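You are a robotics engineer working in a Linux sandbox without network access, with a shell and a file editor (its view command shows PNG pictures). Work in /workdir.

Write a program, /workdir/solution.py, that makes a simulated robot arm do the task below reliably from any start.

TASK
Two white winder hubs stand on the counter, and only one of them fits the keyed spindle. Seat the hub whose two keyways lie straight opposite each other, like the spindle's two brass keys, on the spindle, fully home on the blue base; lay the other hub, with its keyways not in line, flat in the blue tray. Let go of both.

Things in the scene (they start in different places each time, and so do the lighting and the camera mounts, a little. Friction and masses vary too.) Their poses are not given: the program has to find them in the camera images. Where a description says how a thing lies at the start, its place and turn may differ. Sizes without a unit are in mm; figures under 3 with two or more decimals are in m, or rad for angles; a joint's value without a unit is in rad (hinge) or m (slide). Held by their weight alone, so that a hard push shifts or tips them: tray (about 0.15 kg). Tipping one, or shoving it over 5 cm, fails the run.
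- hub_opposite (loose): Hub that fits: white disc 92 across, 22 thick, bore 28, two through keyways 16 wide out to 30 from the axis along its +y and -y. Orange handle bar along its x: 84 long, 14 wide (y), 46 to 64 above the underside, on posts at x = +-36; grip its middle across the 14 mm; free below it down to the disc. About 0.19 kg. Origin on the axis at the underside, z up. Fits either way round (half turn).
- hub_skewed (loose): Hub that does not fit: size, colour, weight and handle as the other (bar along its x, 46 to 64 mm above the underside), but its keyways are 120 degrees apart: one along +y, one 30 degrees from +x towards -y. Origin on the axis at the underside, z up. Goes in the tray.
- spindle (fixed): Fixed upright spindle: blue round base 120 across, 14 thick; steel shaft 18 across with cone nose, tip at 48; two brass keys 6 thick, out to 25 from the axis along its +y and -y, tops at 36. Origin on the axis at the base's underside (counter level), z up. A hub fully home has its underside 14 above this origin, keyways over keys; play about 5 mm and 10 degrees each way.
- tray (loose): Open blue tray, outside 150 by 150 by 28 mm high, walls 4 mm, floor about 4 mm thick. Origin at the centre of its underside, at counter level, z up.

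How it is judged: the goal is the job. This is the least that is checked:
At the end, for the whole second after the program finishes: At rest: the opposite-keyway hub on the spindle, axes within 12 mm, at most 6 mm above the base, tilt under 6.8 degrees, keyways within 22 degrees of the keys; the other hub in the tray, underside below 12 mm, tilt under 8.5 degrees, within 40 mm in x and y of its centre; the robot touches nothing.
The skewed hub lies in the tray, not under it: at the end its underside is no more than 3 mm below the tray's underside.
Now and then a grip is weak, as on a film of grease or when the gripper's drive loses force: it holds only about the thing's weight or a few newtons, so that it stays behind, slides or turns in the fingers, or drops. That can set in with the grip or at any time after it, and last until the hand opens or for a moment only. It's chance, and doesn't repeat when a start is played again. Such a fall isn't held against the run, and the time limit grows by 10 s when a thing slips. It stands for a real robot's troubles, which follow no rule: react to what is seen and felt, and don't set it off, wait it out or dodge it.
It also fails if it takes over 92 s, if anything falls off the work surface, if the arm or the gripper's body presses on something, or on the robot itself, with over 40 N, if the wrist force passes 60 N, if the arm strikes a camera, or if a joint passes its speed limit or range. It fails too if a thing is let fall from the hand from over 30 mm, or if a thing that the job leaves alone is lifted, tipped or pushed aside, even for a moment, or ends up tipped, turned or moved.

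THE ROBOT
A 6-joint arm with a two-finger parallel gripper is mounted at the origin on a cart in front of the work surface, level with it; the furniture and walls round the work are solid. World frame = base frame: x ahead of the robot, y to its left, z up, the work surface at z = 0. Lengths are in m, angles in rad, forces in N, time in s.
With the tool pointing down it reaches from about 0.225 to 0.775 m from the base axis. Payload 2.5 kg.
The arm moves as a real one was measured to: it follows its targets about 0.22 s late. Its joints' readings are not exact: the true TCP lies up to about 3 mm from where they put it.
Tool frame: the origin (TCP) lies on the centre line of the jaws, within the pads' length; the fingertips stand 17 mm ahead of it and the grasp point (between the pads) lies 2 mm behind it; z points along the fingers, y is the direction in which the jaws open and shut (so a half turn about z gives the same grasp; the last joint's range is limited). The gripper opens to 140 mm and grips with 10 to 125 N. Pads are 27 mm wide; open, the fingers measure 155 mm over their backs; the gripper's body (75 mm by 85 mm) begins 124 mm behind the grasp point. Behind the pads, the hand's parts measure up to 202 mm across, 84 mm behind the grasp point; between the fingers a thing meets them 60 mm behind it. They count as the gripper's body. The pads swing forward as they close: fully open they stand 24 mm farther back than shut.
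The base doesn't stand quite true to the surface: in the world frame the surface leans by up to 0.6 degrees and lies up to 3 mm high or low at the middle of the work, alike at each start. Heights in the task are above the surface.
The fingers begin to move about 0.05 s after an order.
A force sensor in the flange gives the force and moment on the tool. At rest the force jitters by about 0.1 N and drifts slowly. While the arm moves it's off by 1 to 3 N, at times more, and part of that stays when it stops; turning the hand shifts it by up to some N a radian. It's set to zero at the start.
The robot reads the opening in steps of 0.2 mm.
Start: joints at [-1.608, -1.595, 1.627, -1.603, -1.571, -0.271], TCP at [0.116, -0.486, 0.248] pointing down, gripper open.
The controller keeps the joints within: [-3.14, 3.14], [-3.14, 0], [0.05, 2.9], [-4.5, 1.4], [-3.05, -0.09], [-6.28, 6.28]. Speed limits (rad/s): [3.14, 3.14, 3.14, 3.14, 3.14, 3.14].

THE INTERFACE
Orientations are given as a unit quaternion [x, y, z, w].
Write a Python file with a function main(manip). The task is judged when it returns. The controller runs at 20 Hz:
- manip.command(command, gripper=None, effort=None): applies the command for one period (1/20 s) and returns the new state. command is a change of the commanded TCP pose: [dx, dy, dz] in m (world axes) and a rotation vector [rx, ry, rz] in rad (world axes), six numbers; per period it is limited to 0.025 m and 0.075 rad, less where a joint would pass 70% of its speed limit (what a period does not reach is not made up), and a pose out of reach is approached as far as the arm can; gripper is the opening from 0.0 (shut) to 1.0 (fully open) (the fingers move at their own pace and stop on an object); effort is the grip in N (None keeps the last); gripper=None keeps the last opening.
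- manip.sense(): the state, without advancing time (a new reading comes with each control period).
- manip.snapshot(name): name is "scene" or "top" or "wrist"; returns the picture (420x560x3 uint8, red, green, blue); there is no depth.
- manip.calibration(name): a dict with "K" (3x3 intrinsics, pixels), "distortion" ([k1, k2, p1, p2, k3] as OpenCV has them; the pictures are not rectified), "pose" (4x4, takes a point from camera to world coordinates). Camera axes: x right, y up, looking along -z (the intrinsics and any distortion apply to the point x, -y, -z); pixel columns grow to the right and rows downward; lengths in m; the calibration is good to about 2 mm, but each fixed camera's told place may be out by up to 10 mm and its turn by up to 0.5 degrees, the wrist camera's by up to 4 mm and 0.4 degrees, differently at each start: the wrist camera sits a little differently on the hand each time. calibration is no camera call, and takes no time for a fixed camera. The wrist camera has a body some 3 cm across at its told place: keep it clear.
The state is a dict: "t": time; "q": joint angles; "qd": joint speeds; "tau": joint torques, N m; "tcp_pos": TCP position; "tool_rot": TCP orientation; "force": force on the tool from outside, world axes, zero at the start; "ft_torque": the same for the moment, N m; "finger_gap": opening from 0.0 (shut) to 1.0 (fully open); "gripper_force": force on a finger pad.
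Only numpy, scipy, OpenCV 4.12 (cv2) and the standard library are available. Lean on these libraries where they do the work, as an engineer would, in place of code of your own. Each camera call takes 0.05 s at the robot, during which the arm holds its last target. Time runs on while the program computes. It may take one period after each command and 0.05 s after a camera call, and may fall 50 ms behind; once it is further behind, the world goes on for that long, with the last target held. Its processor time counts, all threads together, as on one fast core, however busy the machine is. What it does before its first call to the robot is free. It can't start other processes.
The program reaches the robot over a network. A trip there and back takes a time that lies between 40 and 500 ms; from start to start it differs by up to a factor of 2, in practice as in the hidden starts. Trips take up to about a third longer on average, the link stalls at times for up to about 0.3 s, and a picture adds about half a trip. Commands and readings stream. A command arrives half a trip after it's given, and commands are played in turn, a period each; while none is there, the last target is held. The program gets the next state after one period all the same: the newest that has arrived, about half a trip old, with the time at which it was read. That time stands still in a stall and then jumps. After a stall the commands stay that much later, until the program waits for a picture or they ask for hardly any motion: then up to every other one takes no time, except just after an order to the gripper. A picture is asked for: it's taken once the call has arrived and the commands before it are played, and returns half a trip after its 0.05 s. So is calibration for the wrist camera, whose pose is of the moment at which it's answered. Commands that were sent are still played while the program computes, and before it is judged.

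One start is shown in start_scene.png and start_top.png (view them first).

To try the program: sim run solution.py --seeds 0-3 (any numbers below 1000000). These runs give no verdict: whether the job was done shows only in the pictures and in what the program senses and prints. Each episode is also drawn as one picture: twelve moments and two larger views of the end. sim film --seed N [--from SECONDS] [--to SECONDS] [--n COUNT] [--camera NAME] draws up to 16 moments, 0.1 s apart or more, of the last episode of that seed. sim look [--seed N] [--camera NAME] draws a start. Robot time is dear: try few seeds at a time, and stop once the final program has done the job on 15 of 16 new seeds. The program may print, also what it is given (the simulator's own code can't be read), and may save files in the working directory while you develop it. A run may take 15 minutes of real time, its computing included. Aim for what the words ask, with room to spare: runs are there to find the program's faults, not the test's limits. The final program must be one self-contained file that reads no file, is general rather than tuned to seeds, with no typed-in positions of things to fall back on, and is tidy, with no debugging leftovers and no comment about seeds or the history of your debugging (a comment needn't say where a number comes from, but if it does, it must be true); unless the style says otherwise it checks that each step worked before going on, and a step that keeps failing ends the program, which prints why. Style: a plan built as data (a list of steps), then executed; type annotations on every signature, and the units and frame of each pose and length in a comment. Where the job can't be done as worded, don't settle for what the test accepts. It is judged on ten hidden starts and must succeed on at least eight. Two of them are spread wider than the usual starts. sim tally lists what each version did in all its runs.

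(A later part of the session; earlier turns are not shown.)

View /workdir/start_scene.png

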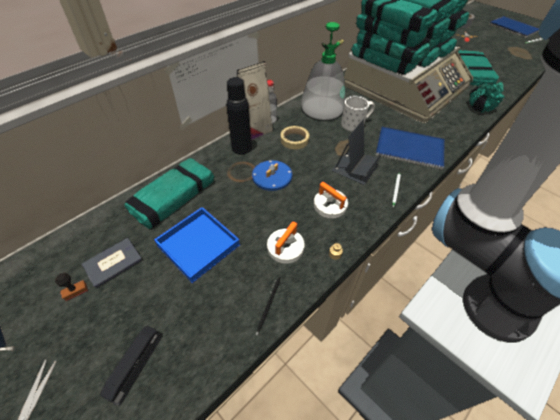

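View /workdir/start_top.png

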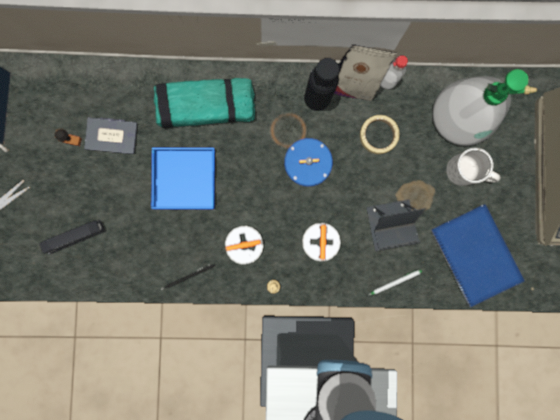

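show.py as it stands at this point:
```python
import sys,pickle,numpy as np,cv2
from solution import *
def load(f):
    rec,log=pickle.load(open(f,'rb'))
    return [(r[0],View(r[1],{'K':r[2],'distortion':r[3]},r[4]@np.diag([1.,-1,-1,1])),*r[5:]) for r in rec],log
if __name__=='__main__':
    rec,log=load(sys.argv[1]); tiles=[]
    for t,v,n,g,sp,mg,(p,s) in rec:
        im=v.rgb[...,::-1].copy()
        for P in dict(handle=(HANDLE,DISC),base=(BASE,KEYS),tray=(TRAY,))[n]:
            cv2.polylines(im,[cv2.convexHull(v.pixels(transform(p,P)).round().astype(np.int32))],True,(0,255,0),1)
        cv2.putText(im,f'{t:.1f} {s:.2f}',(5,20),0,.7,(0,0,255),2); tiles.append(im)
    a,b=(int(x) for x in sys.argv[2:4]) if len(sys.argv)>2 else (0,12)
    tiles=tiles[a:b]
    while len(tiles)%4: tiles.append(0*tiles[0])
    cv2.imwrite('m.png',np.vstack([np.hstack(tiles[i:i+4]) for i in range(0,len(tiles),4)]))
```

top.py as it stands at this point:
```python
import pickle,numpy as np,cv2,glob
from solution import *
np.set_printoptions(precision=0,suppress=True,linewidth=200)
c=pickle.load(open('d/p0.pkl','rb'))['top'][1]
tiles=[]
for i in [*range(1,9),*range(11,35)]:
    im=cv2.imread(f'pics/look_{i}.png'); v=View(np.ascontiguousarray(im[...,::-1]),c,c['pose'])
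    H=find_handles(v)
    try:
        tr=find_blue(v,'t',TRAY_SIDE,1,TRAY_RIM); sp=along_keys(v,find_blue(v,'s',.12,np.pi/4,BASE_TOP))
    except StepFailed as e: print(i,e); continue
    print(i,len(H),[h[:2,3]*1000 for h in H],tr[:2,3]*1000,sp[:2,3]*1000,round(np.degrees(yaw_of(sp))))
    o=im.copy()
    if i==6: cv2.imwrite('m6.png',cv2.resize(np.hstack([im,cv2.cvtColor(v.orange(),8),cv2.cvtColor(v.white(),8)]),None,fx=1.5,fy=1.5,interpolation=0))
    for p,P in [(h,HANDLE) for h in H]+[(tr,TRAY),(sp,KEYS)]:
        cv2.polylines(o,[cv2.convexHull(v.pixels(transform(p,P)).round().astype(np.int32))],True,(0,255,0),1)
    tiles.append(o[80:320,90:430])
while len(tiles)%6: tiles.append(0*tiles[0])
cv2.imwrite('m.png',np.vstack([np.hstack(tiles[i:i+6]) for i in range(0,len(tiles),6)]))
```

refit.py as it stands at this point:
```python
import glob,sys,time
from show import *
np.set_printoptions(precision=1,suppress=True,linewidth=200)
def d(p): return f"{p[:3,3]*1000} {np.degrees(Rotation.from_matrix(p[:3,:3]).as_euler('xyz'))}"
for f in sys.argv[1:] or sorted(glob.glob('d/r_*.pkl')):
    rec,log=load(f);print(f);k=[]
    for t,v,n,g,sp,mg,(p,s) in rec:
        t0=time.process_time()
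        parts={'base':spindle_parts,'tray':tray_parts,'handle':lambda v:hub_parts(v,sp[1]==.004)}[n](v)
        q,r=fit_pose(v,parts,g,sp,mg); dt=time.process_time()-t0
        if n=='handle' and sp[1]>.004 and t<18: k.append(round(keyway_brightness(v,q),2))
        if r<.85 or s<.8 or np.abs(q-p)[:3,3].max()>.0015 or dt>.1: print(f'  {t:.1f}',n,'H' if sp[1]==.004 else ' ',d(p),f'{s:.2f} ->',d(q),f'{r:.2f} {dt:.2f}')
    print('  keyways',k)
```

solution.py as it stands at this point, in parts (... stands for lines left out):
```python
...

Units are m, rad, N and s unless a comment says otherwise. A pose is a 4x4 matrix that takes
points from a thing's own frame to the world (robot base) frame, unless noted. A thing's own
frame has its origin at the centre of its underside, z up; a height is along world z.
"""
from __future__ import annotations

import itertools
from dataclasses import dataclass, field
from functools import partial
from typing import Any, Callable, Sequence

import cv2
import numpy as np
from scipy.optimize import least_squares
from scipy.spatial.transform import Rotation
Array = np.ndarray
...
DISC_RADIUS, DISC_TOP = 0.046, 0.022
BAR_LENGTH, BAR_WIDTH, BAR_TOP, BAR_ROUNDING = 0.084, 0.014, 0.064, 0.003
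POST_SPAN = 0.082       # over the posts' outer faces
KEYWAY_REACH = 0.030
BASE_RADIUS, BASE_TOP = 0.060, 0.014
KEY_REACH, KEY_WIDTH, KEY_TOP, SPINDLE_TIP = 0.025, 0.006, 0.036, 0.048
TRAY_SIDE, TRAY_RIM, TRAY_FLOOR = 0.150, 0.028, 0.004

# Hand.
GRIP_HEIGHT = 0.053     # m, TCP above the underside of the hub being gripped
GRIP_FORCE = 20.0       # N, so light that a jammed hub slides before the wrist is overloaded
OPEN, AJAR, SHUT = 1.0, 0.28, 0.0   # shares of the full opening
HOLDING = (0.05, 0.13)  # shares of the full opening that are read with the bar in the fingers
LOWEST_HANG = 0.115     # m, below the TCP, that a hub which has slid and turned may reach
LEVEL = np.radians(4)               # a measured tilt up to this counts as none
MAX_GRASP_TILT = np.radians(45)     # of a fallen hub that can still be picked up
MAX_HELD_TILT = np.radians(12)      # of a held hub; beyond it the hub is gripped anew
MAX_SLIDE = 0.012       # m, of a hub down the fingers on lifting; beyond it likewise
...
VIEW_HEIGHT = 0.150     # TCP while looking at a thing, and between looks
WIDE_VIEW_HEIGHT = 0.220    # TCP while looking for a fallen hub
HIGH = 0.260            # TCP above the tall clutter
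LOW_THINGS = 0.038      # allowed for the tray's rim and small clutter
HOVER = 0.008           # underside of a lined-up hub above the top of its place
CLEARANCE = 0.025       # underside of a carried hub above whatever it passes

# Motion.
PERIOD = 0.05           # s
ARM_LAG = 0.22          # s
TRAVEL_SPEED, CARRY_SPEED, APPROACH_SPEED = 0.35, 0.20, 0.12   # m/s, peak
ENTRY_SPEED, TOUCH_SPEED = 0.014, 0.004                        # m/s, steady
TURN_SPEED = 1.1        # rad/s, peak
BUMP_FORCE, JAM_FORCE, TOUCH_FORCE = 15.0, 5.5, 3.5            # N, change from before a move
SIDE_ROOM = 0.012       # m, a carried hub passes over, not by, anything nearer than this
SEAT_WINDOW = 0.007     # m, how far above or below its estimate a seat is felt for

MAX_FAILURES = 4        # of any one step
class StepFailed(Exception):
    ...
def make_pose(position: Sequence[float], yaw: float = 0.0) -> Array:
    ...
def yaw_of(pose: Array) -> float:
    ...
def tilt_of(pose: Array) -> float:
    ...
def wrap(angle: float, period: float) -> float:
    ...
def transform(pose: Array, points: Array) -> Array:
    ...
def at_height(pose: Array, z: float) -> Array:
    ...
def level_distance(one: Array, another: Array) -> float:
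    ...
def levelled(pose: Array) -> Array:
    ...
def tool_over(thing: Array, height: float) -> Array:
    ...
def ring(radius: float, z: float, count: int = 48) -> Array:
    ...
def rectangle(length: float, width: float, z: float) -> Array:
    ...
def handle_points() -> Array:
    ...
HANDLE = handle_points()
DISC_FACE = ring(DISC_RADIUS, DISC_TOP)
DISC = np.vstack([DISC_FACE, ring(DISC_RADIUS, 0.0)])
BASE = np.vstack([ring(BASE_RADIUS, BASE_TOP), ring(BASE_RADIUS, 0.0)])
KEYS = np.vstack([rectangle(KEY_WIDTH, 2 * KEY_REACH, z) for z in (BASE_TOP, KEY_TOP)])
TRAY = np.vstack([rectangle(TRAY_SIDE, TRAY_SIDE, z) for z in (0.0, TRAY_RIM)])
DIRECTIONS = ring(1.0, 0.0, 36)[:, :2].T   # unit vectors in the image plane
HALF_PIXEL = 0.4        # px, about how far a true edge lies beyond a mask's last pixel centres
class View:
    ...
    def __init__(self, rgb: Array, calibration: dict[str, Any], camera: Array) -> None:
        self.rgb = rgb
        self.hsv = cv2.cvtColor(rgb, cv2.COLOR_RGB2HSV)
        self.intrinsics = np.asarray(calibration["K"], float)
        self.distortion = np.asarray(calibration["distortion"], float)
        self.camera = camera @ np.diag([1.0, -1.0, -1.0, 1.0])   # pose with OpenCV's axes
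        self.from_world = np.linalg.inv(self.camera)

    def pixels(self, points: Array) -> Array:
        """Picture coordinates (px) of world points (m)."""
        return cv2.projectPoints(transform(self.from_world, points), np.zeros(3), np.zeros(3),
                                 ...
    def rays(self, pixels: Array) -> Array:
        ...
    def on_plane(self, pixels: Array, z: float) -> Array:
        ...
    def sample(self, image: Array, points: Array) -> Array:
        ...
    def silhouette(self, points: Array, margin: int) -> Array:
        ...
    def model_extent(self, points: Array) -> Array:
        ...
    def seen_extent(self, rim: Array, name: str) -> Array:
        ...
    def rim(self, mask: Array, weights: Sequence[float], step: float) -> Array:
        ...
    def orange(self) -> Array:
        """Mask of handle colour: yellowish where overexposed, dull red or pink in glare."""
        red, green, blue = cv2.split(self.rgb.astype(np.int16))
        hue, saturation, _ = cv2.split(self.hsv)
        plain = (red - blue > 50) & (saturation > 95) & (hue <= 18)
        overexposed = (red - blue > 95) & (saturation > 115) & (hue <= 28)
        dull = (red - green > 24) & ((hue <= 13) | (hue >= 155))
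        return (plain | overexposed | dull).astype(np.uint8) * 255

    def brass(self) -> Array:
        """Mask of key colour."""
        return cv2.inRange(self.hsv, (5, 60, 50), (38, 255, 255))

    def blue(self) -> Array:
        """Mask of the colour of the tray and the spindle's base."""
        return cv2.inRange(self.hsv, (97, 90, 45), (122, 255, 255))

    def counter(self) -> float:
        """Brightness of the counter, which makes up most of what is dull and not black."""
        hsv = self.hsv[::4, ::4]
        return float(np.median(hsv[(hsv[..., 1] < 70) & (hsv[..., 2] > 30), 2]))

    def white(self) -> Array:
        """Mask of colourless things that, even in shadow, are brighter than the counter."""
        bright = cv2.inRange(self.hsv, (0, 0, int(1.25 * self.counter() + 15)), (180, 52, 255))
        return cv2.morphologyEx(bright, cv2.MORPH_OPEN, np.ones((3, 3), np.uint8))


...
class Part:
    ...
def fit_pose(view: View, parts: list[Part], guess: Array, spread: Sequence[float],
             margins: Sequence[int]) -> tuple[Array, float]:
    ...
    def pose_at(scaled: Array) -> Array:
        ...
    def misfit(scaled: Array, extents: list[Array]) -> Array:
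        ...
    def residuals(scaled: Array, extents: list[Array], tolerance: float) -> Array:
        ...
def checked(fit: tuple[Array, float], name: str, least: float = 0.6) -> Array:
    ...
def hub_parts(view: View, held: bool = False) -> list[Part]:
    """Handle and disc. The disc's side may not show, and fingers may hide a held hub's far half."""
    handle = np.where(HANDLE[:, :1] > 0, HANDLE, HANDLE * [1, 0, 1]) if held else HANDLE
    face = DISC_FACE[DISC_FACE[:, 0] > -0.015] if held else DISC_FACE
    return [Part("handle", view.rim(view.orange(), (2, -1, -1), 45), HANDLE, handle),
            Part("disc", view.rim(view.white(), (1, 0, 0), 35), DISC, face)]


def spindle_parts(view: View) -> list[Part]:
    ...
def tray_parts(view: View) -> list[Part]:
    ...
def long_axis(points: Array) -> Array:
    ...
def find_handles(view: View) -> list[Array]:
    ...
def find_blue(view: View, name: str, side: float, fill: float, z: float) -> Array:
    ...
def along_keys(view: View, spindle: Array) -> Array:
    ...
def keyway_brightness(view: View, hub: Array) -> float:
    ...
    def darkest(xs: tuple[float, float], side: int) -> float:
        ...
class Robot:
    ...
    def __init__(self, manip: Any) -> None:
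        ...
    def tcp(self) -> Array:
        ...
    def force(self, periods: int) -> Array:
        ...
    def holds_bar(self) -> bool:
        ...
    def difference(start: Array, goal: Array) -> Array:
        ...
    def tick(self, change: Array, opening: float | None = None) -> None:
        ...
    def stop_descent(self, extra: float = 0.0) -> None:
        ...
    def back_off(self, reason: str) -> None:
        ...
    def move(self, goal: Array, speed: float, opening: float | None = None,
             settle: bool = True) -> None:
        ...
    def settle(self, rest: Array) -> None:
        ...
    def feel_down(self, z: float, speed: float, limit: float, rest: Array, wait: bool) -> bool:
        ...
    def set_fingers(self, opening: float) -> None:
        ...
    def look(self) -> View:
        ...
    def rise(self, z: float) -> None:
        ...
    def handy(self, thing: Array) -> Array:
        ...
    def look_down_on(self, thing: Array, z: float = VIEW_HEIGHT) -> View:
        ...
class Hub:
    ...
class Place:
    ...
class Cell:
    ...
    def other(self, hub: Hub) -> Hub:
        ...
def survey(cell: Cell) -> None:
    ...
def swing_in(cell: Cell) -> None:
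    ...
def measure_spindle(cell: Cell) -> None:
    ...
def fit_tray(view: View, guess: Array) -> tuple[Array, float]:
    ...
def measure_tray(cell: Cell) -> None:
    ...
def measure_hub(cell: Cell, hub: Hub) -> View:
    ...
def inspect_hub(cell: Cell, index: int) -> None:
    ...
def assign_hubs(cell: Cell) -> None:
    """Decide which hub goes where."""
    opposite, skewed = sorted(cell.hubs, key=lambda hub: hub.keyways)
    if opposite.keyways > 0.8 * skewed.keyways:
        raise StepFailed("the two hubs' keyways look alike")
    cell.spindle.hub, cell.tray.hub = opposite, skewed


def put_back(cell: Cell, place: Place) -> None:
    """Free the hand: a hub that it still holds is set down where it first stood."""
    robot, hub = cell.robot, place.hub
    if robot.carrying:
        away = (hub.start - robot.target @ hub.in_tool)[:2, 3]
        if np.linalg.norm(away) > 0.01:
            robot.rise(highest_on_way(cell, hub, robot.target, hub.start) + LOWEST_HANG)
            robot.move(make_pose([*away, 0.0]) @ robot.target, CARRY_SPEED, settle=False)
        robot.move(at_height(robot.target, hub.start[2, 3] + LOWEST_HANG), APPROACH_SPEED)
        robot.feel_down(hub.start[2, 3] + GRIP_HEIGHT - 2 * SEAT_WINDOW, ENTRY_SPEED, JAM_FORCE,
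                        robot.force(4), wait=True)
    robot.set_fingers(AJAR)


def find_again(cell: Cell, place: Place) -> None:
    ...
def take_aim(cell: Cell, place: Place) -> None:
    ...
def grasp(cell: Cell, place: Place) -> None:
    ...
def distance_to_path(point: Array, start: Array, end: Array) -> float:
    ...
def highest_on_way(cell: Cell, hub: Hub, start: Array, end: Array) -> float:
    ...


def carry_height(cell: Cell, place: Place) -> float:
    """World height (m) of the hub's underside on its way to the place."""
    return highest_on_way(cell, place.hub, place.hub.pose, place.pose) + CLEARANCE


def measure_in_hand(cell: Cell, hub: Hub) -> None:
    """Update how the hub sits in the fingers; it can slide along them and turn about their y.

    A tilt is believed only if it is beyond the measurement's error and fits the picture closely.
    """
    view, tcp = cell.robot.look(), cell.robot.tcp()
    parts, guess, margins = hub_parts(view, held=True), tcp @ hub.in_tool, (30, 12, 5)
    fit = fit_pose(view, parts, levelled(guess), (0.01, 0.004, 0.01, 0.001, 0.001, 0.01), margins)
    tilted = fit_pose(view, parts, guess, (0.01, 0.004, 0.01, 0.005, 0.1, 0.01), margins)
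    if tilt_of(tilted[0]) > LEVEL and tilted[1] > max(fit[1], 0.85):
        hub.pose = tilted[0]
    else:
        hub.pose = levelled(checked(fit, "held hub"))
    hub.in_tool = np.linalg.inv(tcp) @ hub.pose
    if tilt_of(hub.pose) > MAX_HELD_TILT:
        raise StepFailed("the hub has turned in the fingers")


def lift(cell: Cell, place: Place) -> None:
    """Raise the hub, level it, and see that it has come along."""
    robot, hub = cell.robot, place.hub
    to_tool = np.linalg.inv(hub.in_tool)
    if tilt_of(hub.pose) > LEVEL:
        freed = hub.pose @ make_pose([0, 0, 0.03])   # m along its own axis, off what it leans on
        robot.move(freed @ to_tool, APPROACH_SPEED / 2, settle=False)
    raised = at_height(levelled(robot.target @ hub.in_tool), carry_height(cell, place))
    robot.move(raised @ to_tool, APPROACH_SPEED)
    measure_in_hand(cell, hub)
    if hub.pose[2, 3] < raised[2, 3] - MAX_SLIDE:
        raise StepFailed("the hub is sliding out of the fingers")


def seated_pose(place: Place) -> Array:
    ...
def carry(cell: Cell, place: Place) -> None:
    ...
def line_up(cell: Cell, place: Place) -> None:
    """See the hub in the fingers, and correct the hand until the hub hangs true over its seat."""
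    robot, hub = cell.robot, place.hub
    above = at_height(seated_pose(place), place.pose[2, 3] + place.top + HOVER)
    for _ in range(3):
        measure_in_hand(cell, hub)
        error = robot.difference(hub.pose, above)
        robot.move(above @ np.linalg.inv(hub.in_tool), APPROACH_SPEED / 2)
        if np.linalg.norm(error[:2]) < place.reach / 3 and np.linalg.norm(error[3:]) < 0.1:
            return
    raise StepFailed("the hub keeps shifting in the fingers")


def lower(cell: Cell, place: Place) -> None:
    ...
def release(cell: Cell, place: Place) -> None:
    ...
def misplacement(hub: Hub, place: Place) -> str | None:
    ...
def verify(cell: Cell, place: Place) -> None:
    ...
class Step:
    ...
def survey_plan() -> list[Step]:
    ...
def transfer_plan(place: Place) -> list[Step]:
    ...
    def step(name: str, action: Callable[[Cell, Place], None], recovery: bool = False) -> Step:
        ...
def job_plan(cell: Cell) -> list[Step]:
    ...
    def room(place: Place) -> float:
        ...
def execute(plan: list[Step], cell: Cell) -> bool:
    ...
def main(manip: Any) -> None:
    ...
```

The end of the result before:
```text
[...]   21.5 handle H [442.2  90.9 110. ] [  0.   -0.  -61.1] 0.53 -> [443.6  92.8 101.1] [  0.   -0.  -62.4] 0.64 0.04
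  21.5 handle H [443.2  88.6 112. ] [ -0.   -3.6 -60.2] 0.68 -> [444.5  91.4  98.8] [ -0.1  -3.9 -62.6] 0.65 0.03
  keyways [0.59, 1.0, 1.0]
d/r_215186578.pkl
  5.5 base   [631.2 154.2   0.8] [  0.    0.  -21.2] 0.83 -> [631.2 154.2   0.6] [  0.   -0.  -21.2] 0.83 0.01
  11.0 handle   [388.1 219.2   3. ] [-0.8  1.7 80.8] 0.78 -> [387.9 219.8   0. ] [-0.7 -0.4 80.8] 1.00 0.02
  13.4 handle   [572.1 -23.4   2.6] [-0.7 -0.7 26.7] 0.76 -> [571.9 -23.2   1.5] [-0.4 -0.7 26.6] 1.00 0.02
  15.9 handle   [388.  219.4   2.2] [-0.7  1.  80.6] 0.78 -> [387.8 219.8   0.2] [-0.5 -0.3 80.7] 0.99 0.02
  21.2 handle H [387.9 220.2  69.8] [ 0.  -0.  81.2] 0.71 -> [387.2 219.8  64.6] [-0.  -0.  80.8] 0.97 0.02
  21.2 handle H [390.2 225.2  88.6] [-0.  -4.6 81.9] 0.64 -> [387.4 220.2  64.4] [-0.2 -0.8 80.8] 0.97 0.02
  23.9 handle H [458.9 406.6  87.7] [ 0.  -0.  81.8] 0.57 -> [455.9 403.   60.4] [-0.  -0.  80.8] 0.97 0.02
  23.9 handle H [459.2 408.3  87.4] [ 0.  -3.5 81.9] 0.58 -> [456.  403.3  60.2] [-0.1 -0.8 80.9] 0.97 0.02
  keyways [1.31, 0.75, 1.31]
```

```bash
cd /workdir; cat > rims.py <<'E'
import sys
from show import *
tiles=[]
for f,ts in (('d/r_215113786.pkl',(19.0,)),('d/r_215146379.pkl',(21.5,)),('d/r_215186578.pkl',(21.2,13.4)),('d/r_214783436.pkl',(36.8,))):
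    rec,log=load(f);seen=set()
    for t,v,n,g,sp,mg,(p,s) in rec:
        if round(t,1) in ts and t not in seen:
            seen.add(t)
            P=hub_parts(v,True); m=np.zeros_like(v.rgb); m[P[1].rim>0]=255; m[P[0].rim>0]=(0,128,255)
            for Q in (HANDLE,DISC): cv2.polylines(m,[cv2.convexHull(v.pixels(transform(g,Q)).round().astype(np.int32))],True,(0,120,0),1)
            cr=lambda a:cv2.resize(a[130:420,160:380],None,fx=2,fy=2,interpolation=0)
            tiles.append(np.vstack([cr(v.rgb[...,::-1]),cr(m)]))
cv2.imwrite('m.png',np.hstack(tiles))
E
python3 rims.py
```

View /workdir/m.png

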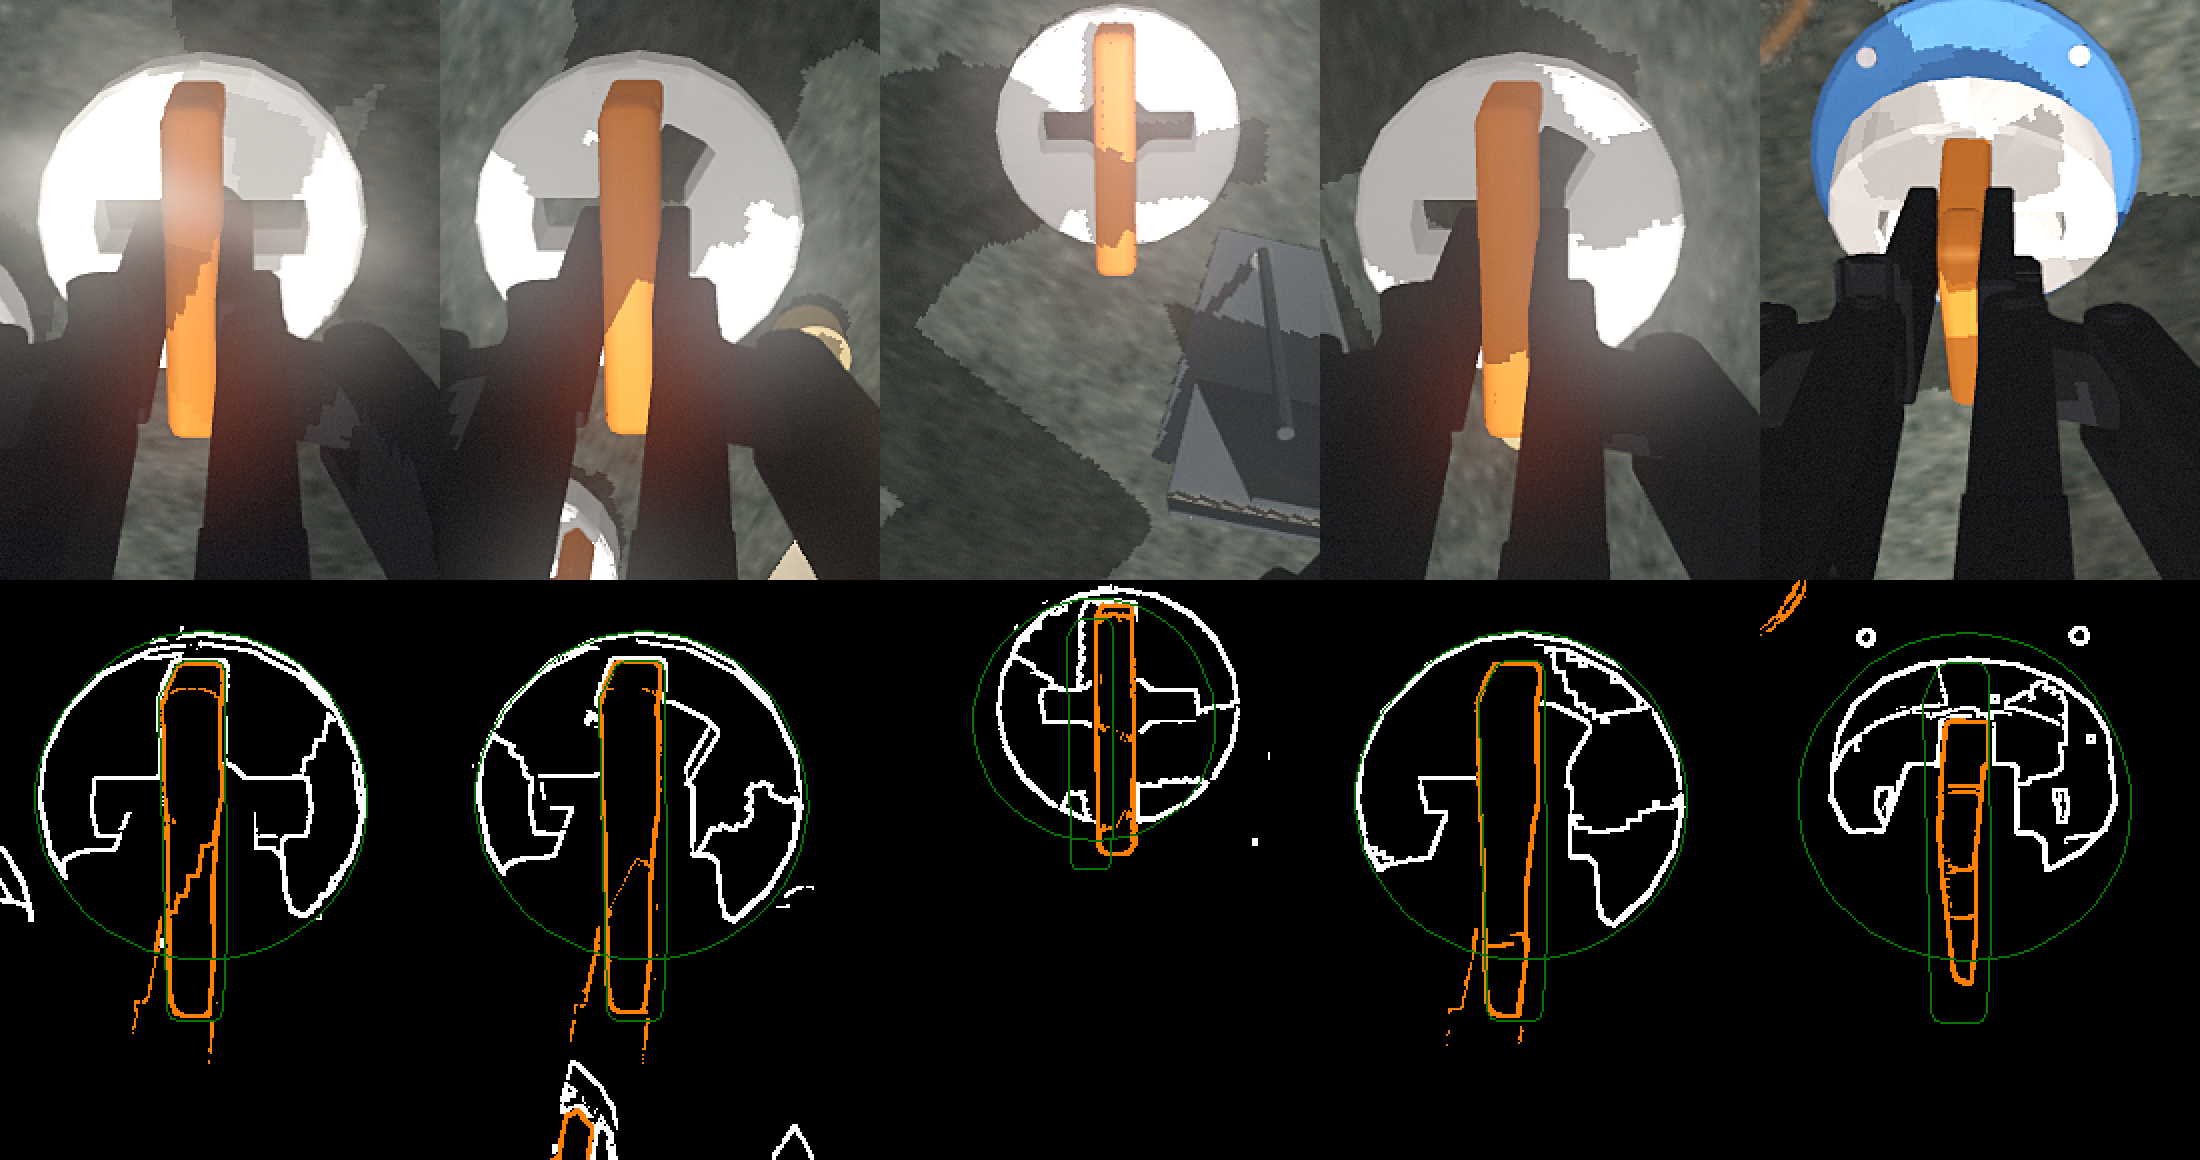

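```bash
cd /workdir; python3 - <<'E'
s=open('solution.py').read()
def rep(a,b,n=1):
    global s
    assert s.count(a)==n,a
    s=s.replace(a,b)
def between(a,b,new):
    global s
    i=s.index(a); j=s.index(b,i); s=s[:i]+new+s[j:]
rep('''        return (plain | overexposed | dull).astype(np.uint8) * 255
''','''        by_bright = cv2.dilate(self.rgb[..., 0], np.ones((5, 5), np.uint8)) > self.bright
        return ((plain | overexposed | dull) & by_bright).astype(np.uint8) * 255
''')
between("    def counter(self)","    def white(","")
rep("int(1.25 * self.counter() + 15)","self.bright")
rep('''        self.from_world = np.linalg.inv(self.camera)
''','''        self.from_world = np.linalg.inv(self.camera)
        hsv = self.hsv[::4, ::4]
        counter = np.median(hsv[(hsv[..., 1] < 70) & (hsv[..., 2] > 30), 2])   # dull, not black
        self.bright = int(1.25 * counter + 15)   # grey level that a hub passes even in shadow
''')
rep("that, even in shadow, are brighter","that are brighter")
rep("(2, -1, -1), 45)","(2, -1, -1), 55)")
between("def measure_in_hand","def lift",'''def fit_held_hub(view: View, guess: Array) -> Array:
    """Pose of a hub in the fingers, where it can slide and turn about their y.

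    The explanations are tried from the simplest on; another must fit clearly better to win.
    """
    parts = hub_parts(view, held=True)
    upright = (0.01, 0.004, 0.01, 0.001, 0.001, 0.01)
    turned = (0.02, 0.004, 0.02, 0.005, 0.3, 0.01)
    best = fit_pose(view, parts, levelled(guess), upright, (10, 5))
    for start, spread in ((levelled(guess), upright), (guess, turned)):
        fit = fit_pose(view, parts, start, spread, (36, 24, 12, 5))
        if fit[1] > best[1] + 0.08:
            best = fit
    pose = checked(best, "held hub")
    return pose if tilt_of(pose) > LEVEL else levelled(pose)


def measure_in_hand(cell: Cell, hub: Hub) -> None:
    """Update how the hub sits in the fingers."""
    view, tcp = cell.robot.look(), cell.robot.tcp()
    hub.pose = fit_held_hub(view, tcp @ hub.in_tool)
    hub.in_tool = np.linalg.inv(tcp) @ hub.pose


def check_in_hand(cell: Cell, hub: Hub) -> None:
    """Measure the hub in the fingers, and see that it hangs level enough to go on."""
    measure_in_hand(cell, hub)
    if tilt_of(hub.pose) > MAX_HELD_TILT:
        raise StepFailed("the hub has turned in the fingers")


''')
rep('''    measure_in_hand(cell, hub)
    if hub.pose[2, 3] < raised''','''    check_in_hand(cell, hub)
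    if hub.pose[2, 3] < raised''')
rep('''        measure_in_hand(cell, hub)
        error =''','''        check_in_hand(cell, hub)
        error =''')
rep('''        measure_in_hand(cell, hub)
        if hub.pose[2, 3] > seat''','''        check_in_hand(cell, hub)
        if hub.pose[2, 3] > seat''')
rep('''        robot.move(at_height(robot.target, hub.start[2, 3] + LOWEST_HANG), APPROACH_SPEED)
        robot.feel_down(hub.start[2, 3] + GRIP_HEIGHT - 2 * SEAT_WINDOW, ENTRY_SPEED, JAM_FORCE,
                        robot.force(4), wait=True)
''','''        counter = hub.start[2, 3]
        robot.move(at_height(robot.target, counter + LOWEST_HANG), APPROACH_SPEED)
        with suppress(StepFailed):   # unless the hub is made out, feel all the way
            measure_in_hand(cell, hub)
            spare = transform(hub.pose, DISC)[:, 2].min() - counter - 2 * SEAT_WINDOW
            robot.move(make_pose([0, 0, -max(spare, 0.0)]) @ robot.target, APPROACH_SPEED / 2)
    if robot.carrying:
        robot.feel_down(hub.start[2, 3] + GRIP_HEIGHT - 2 * SEAT_WINDOW, ENTRY_SPEED, JAM_FORCE,
                        robot.force(4), wait=True)
''')
rep("import itertools\n","import itertools\nfrom contextlib import suppress\n")
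rep("ENTRY_SPEED, TOUCH_SPEED = 0.014, 0.004                        # m/s, steady","ENTRY_SPEED, TOUCH_SPEED = 0.007, 0.004   # m/s, steady; slow, as the arm is stiff and stops late")
rep("# N, so light that a jammed hub slides before the wrist is overloaded","# N")
rep("opposite.keyways > 0.8 *","opposite.keyways > 0.88 *")
open('solution.py','w').write(s)
E
cat > held.py <<'E'
import glob,time
from show import *
np.set_printoptions(precision=1,suppress=True,linewidth=200)
def d(p): return f"{p[:3,3]*1000} {np.degrees(Rotation.from_matrix(p[:3,:3]).as_euler('xyz'))}"
def rot(a):
    T=np.eye(4);T[:3,:3]=Rotation.from_euler('y',a,degrees=True).as_matrix();return make_pose([0,0,.053])@T@make_pose([0,0,-.053])
bad={};N=0;tm=[]
for f in sorted(glob.glob('d/r_2[1-9][4-9]*.pkl')):
    rec,log=load(f);seen=set()
    for t,v,n,g,sp,mg,(p,s) in rec:
        if sp[1]!=.004 or t in seen: continue
        seen.add(t);N+=1
        t0=time.process_time()
        try: q=fit_held_hub(v,g)
        except StepFailed as e: print(f,t,e); continue
        tm.append(time.process_time()-t0)
        e=(np.linalg.inv(g)@q); sh=fit_pose(v,hub_parts(v,True),q,(1e-5,)*6,(5,))[1]
        if sh<.9 or np.abs(e[:3,3]).max()>.002 or tilt_of(q)>.01: print(f,round(t,1),d(e),round(sh,2))
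        for k,D in dict(z8=make_pose([0,0,.008]),z15=make_pose([0,0,.015]),z24=make_pose([0,0,.024]),x8=make_pose([.008,0,0])).items():
            try: er=np.abs(fit_held_hub(v,q@D)-q)[:3,3].max()
            except StepFailed: er=1
            if er>.002: bad.setdefault(k,[]).append(round(er*1000))
print(N,bad,max(tm))
E
python3 held.py; python3 refit.py | grep -v ' H ' | grep -v '^d/' | awk '/keyways/||/0\.[0-7][0-9] 0\.[0-9]+$/'; python3 top.py | awk '$2!=2'
```

```text
d/r_214031749.pkl 17.8 [-0.3  2.6 -0.2] [0.  0.  0.3] 0.9
d/r_214031749.pkl 34.4 [-0.3  2.7 -0.5] [0.  0.  0.3] 0.97
d/r_214580318.pkl 33.8 [-0.3 -0.1 -2.5] [ 0.  0. -0.] 1.0
d/r_214667462.pkl 37.2 [  1.   -0.8 -34.2] [ -0.3 -33.3   0.2] 0.94
d/r_214783436.pkl 36.8 [  0.5  -0.7 -34.2] [ -0.3 -33.5   0.3] 0.99
d/r_215146379.pkl 21.5 [ 0.5  0.7 -3. ] [ 0.  0. -0.] 1.0
d/r_215186578.pkl 23.9 [-0.4  0.7 -5.4] [ 0.   0.  -0.4] 0.99
49 {'z24': [1000]} 0.12790444
  keyways [1.03, 0.55]
  keyways [1.53, 0.22]
  keyways [1.0, 0.27]
  keyways [1.02, 0.54]
  keyways [1.0, 0.3]
  keyways [0.5, 1.0]
  keyways []
  keyways [1.13, 0.25, 1.14]
  keyways [1.0, 0.28, 1.0]
  keyways [1.0, 0.3, 1.0]
  keyways [1.2, 0.33, 0.34]
  keyways [1.13, 0.25, 1.14]
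  keyways [1.13, 0.25, 1.14]
  keyways [1.0, 0.62, 0.67]
  keyways [0.59, 1.0, 1.0]
  keyways [1.31, 0.75, 1.31]
```

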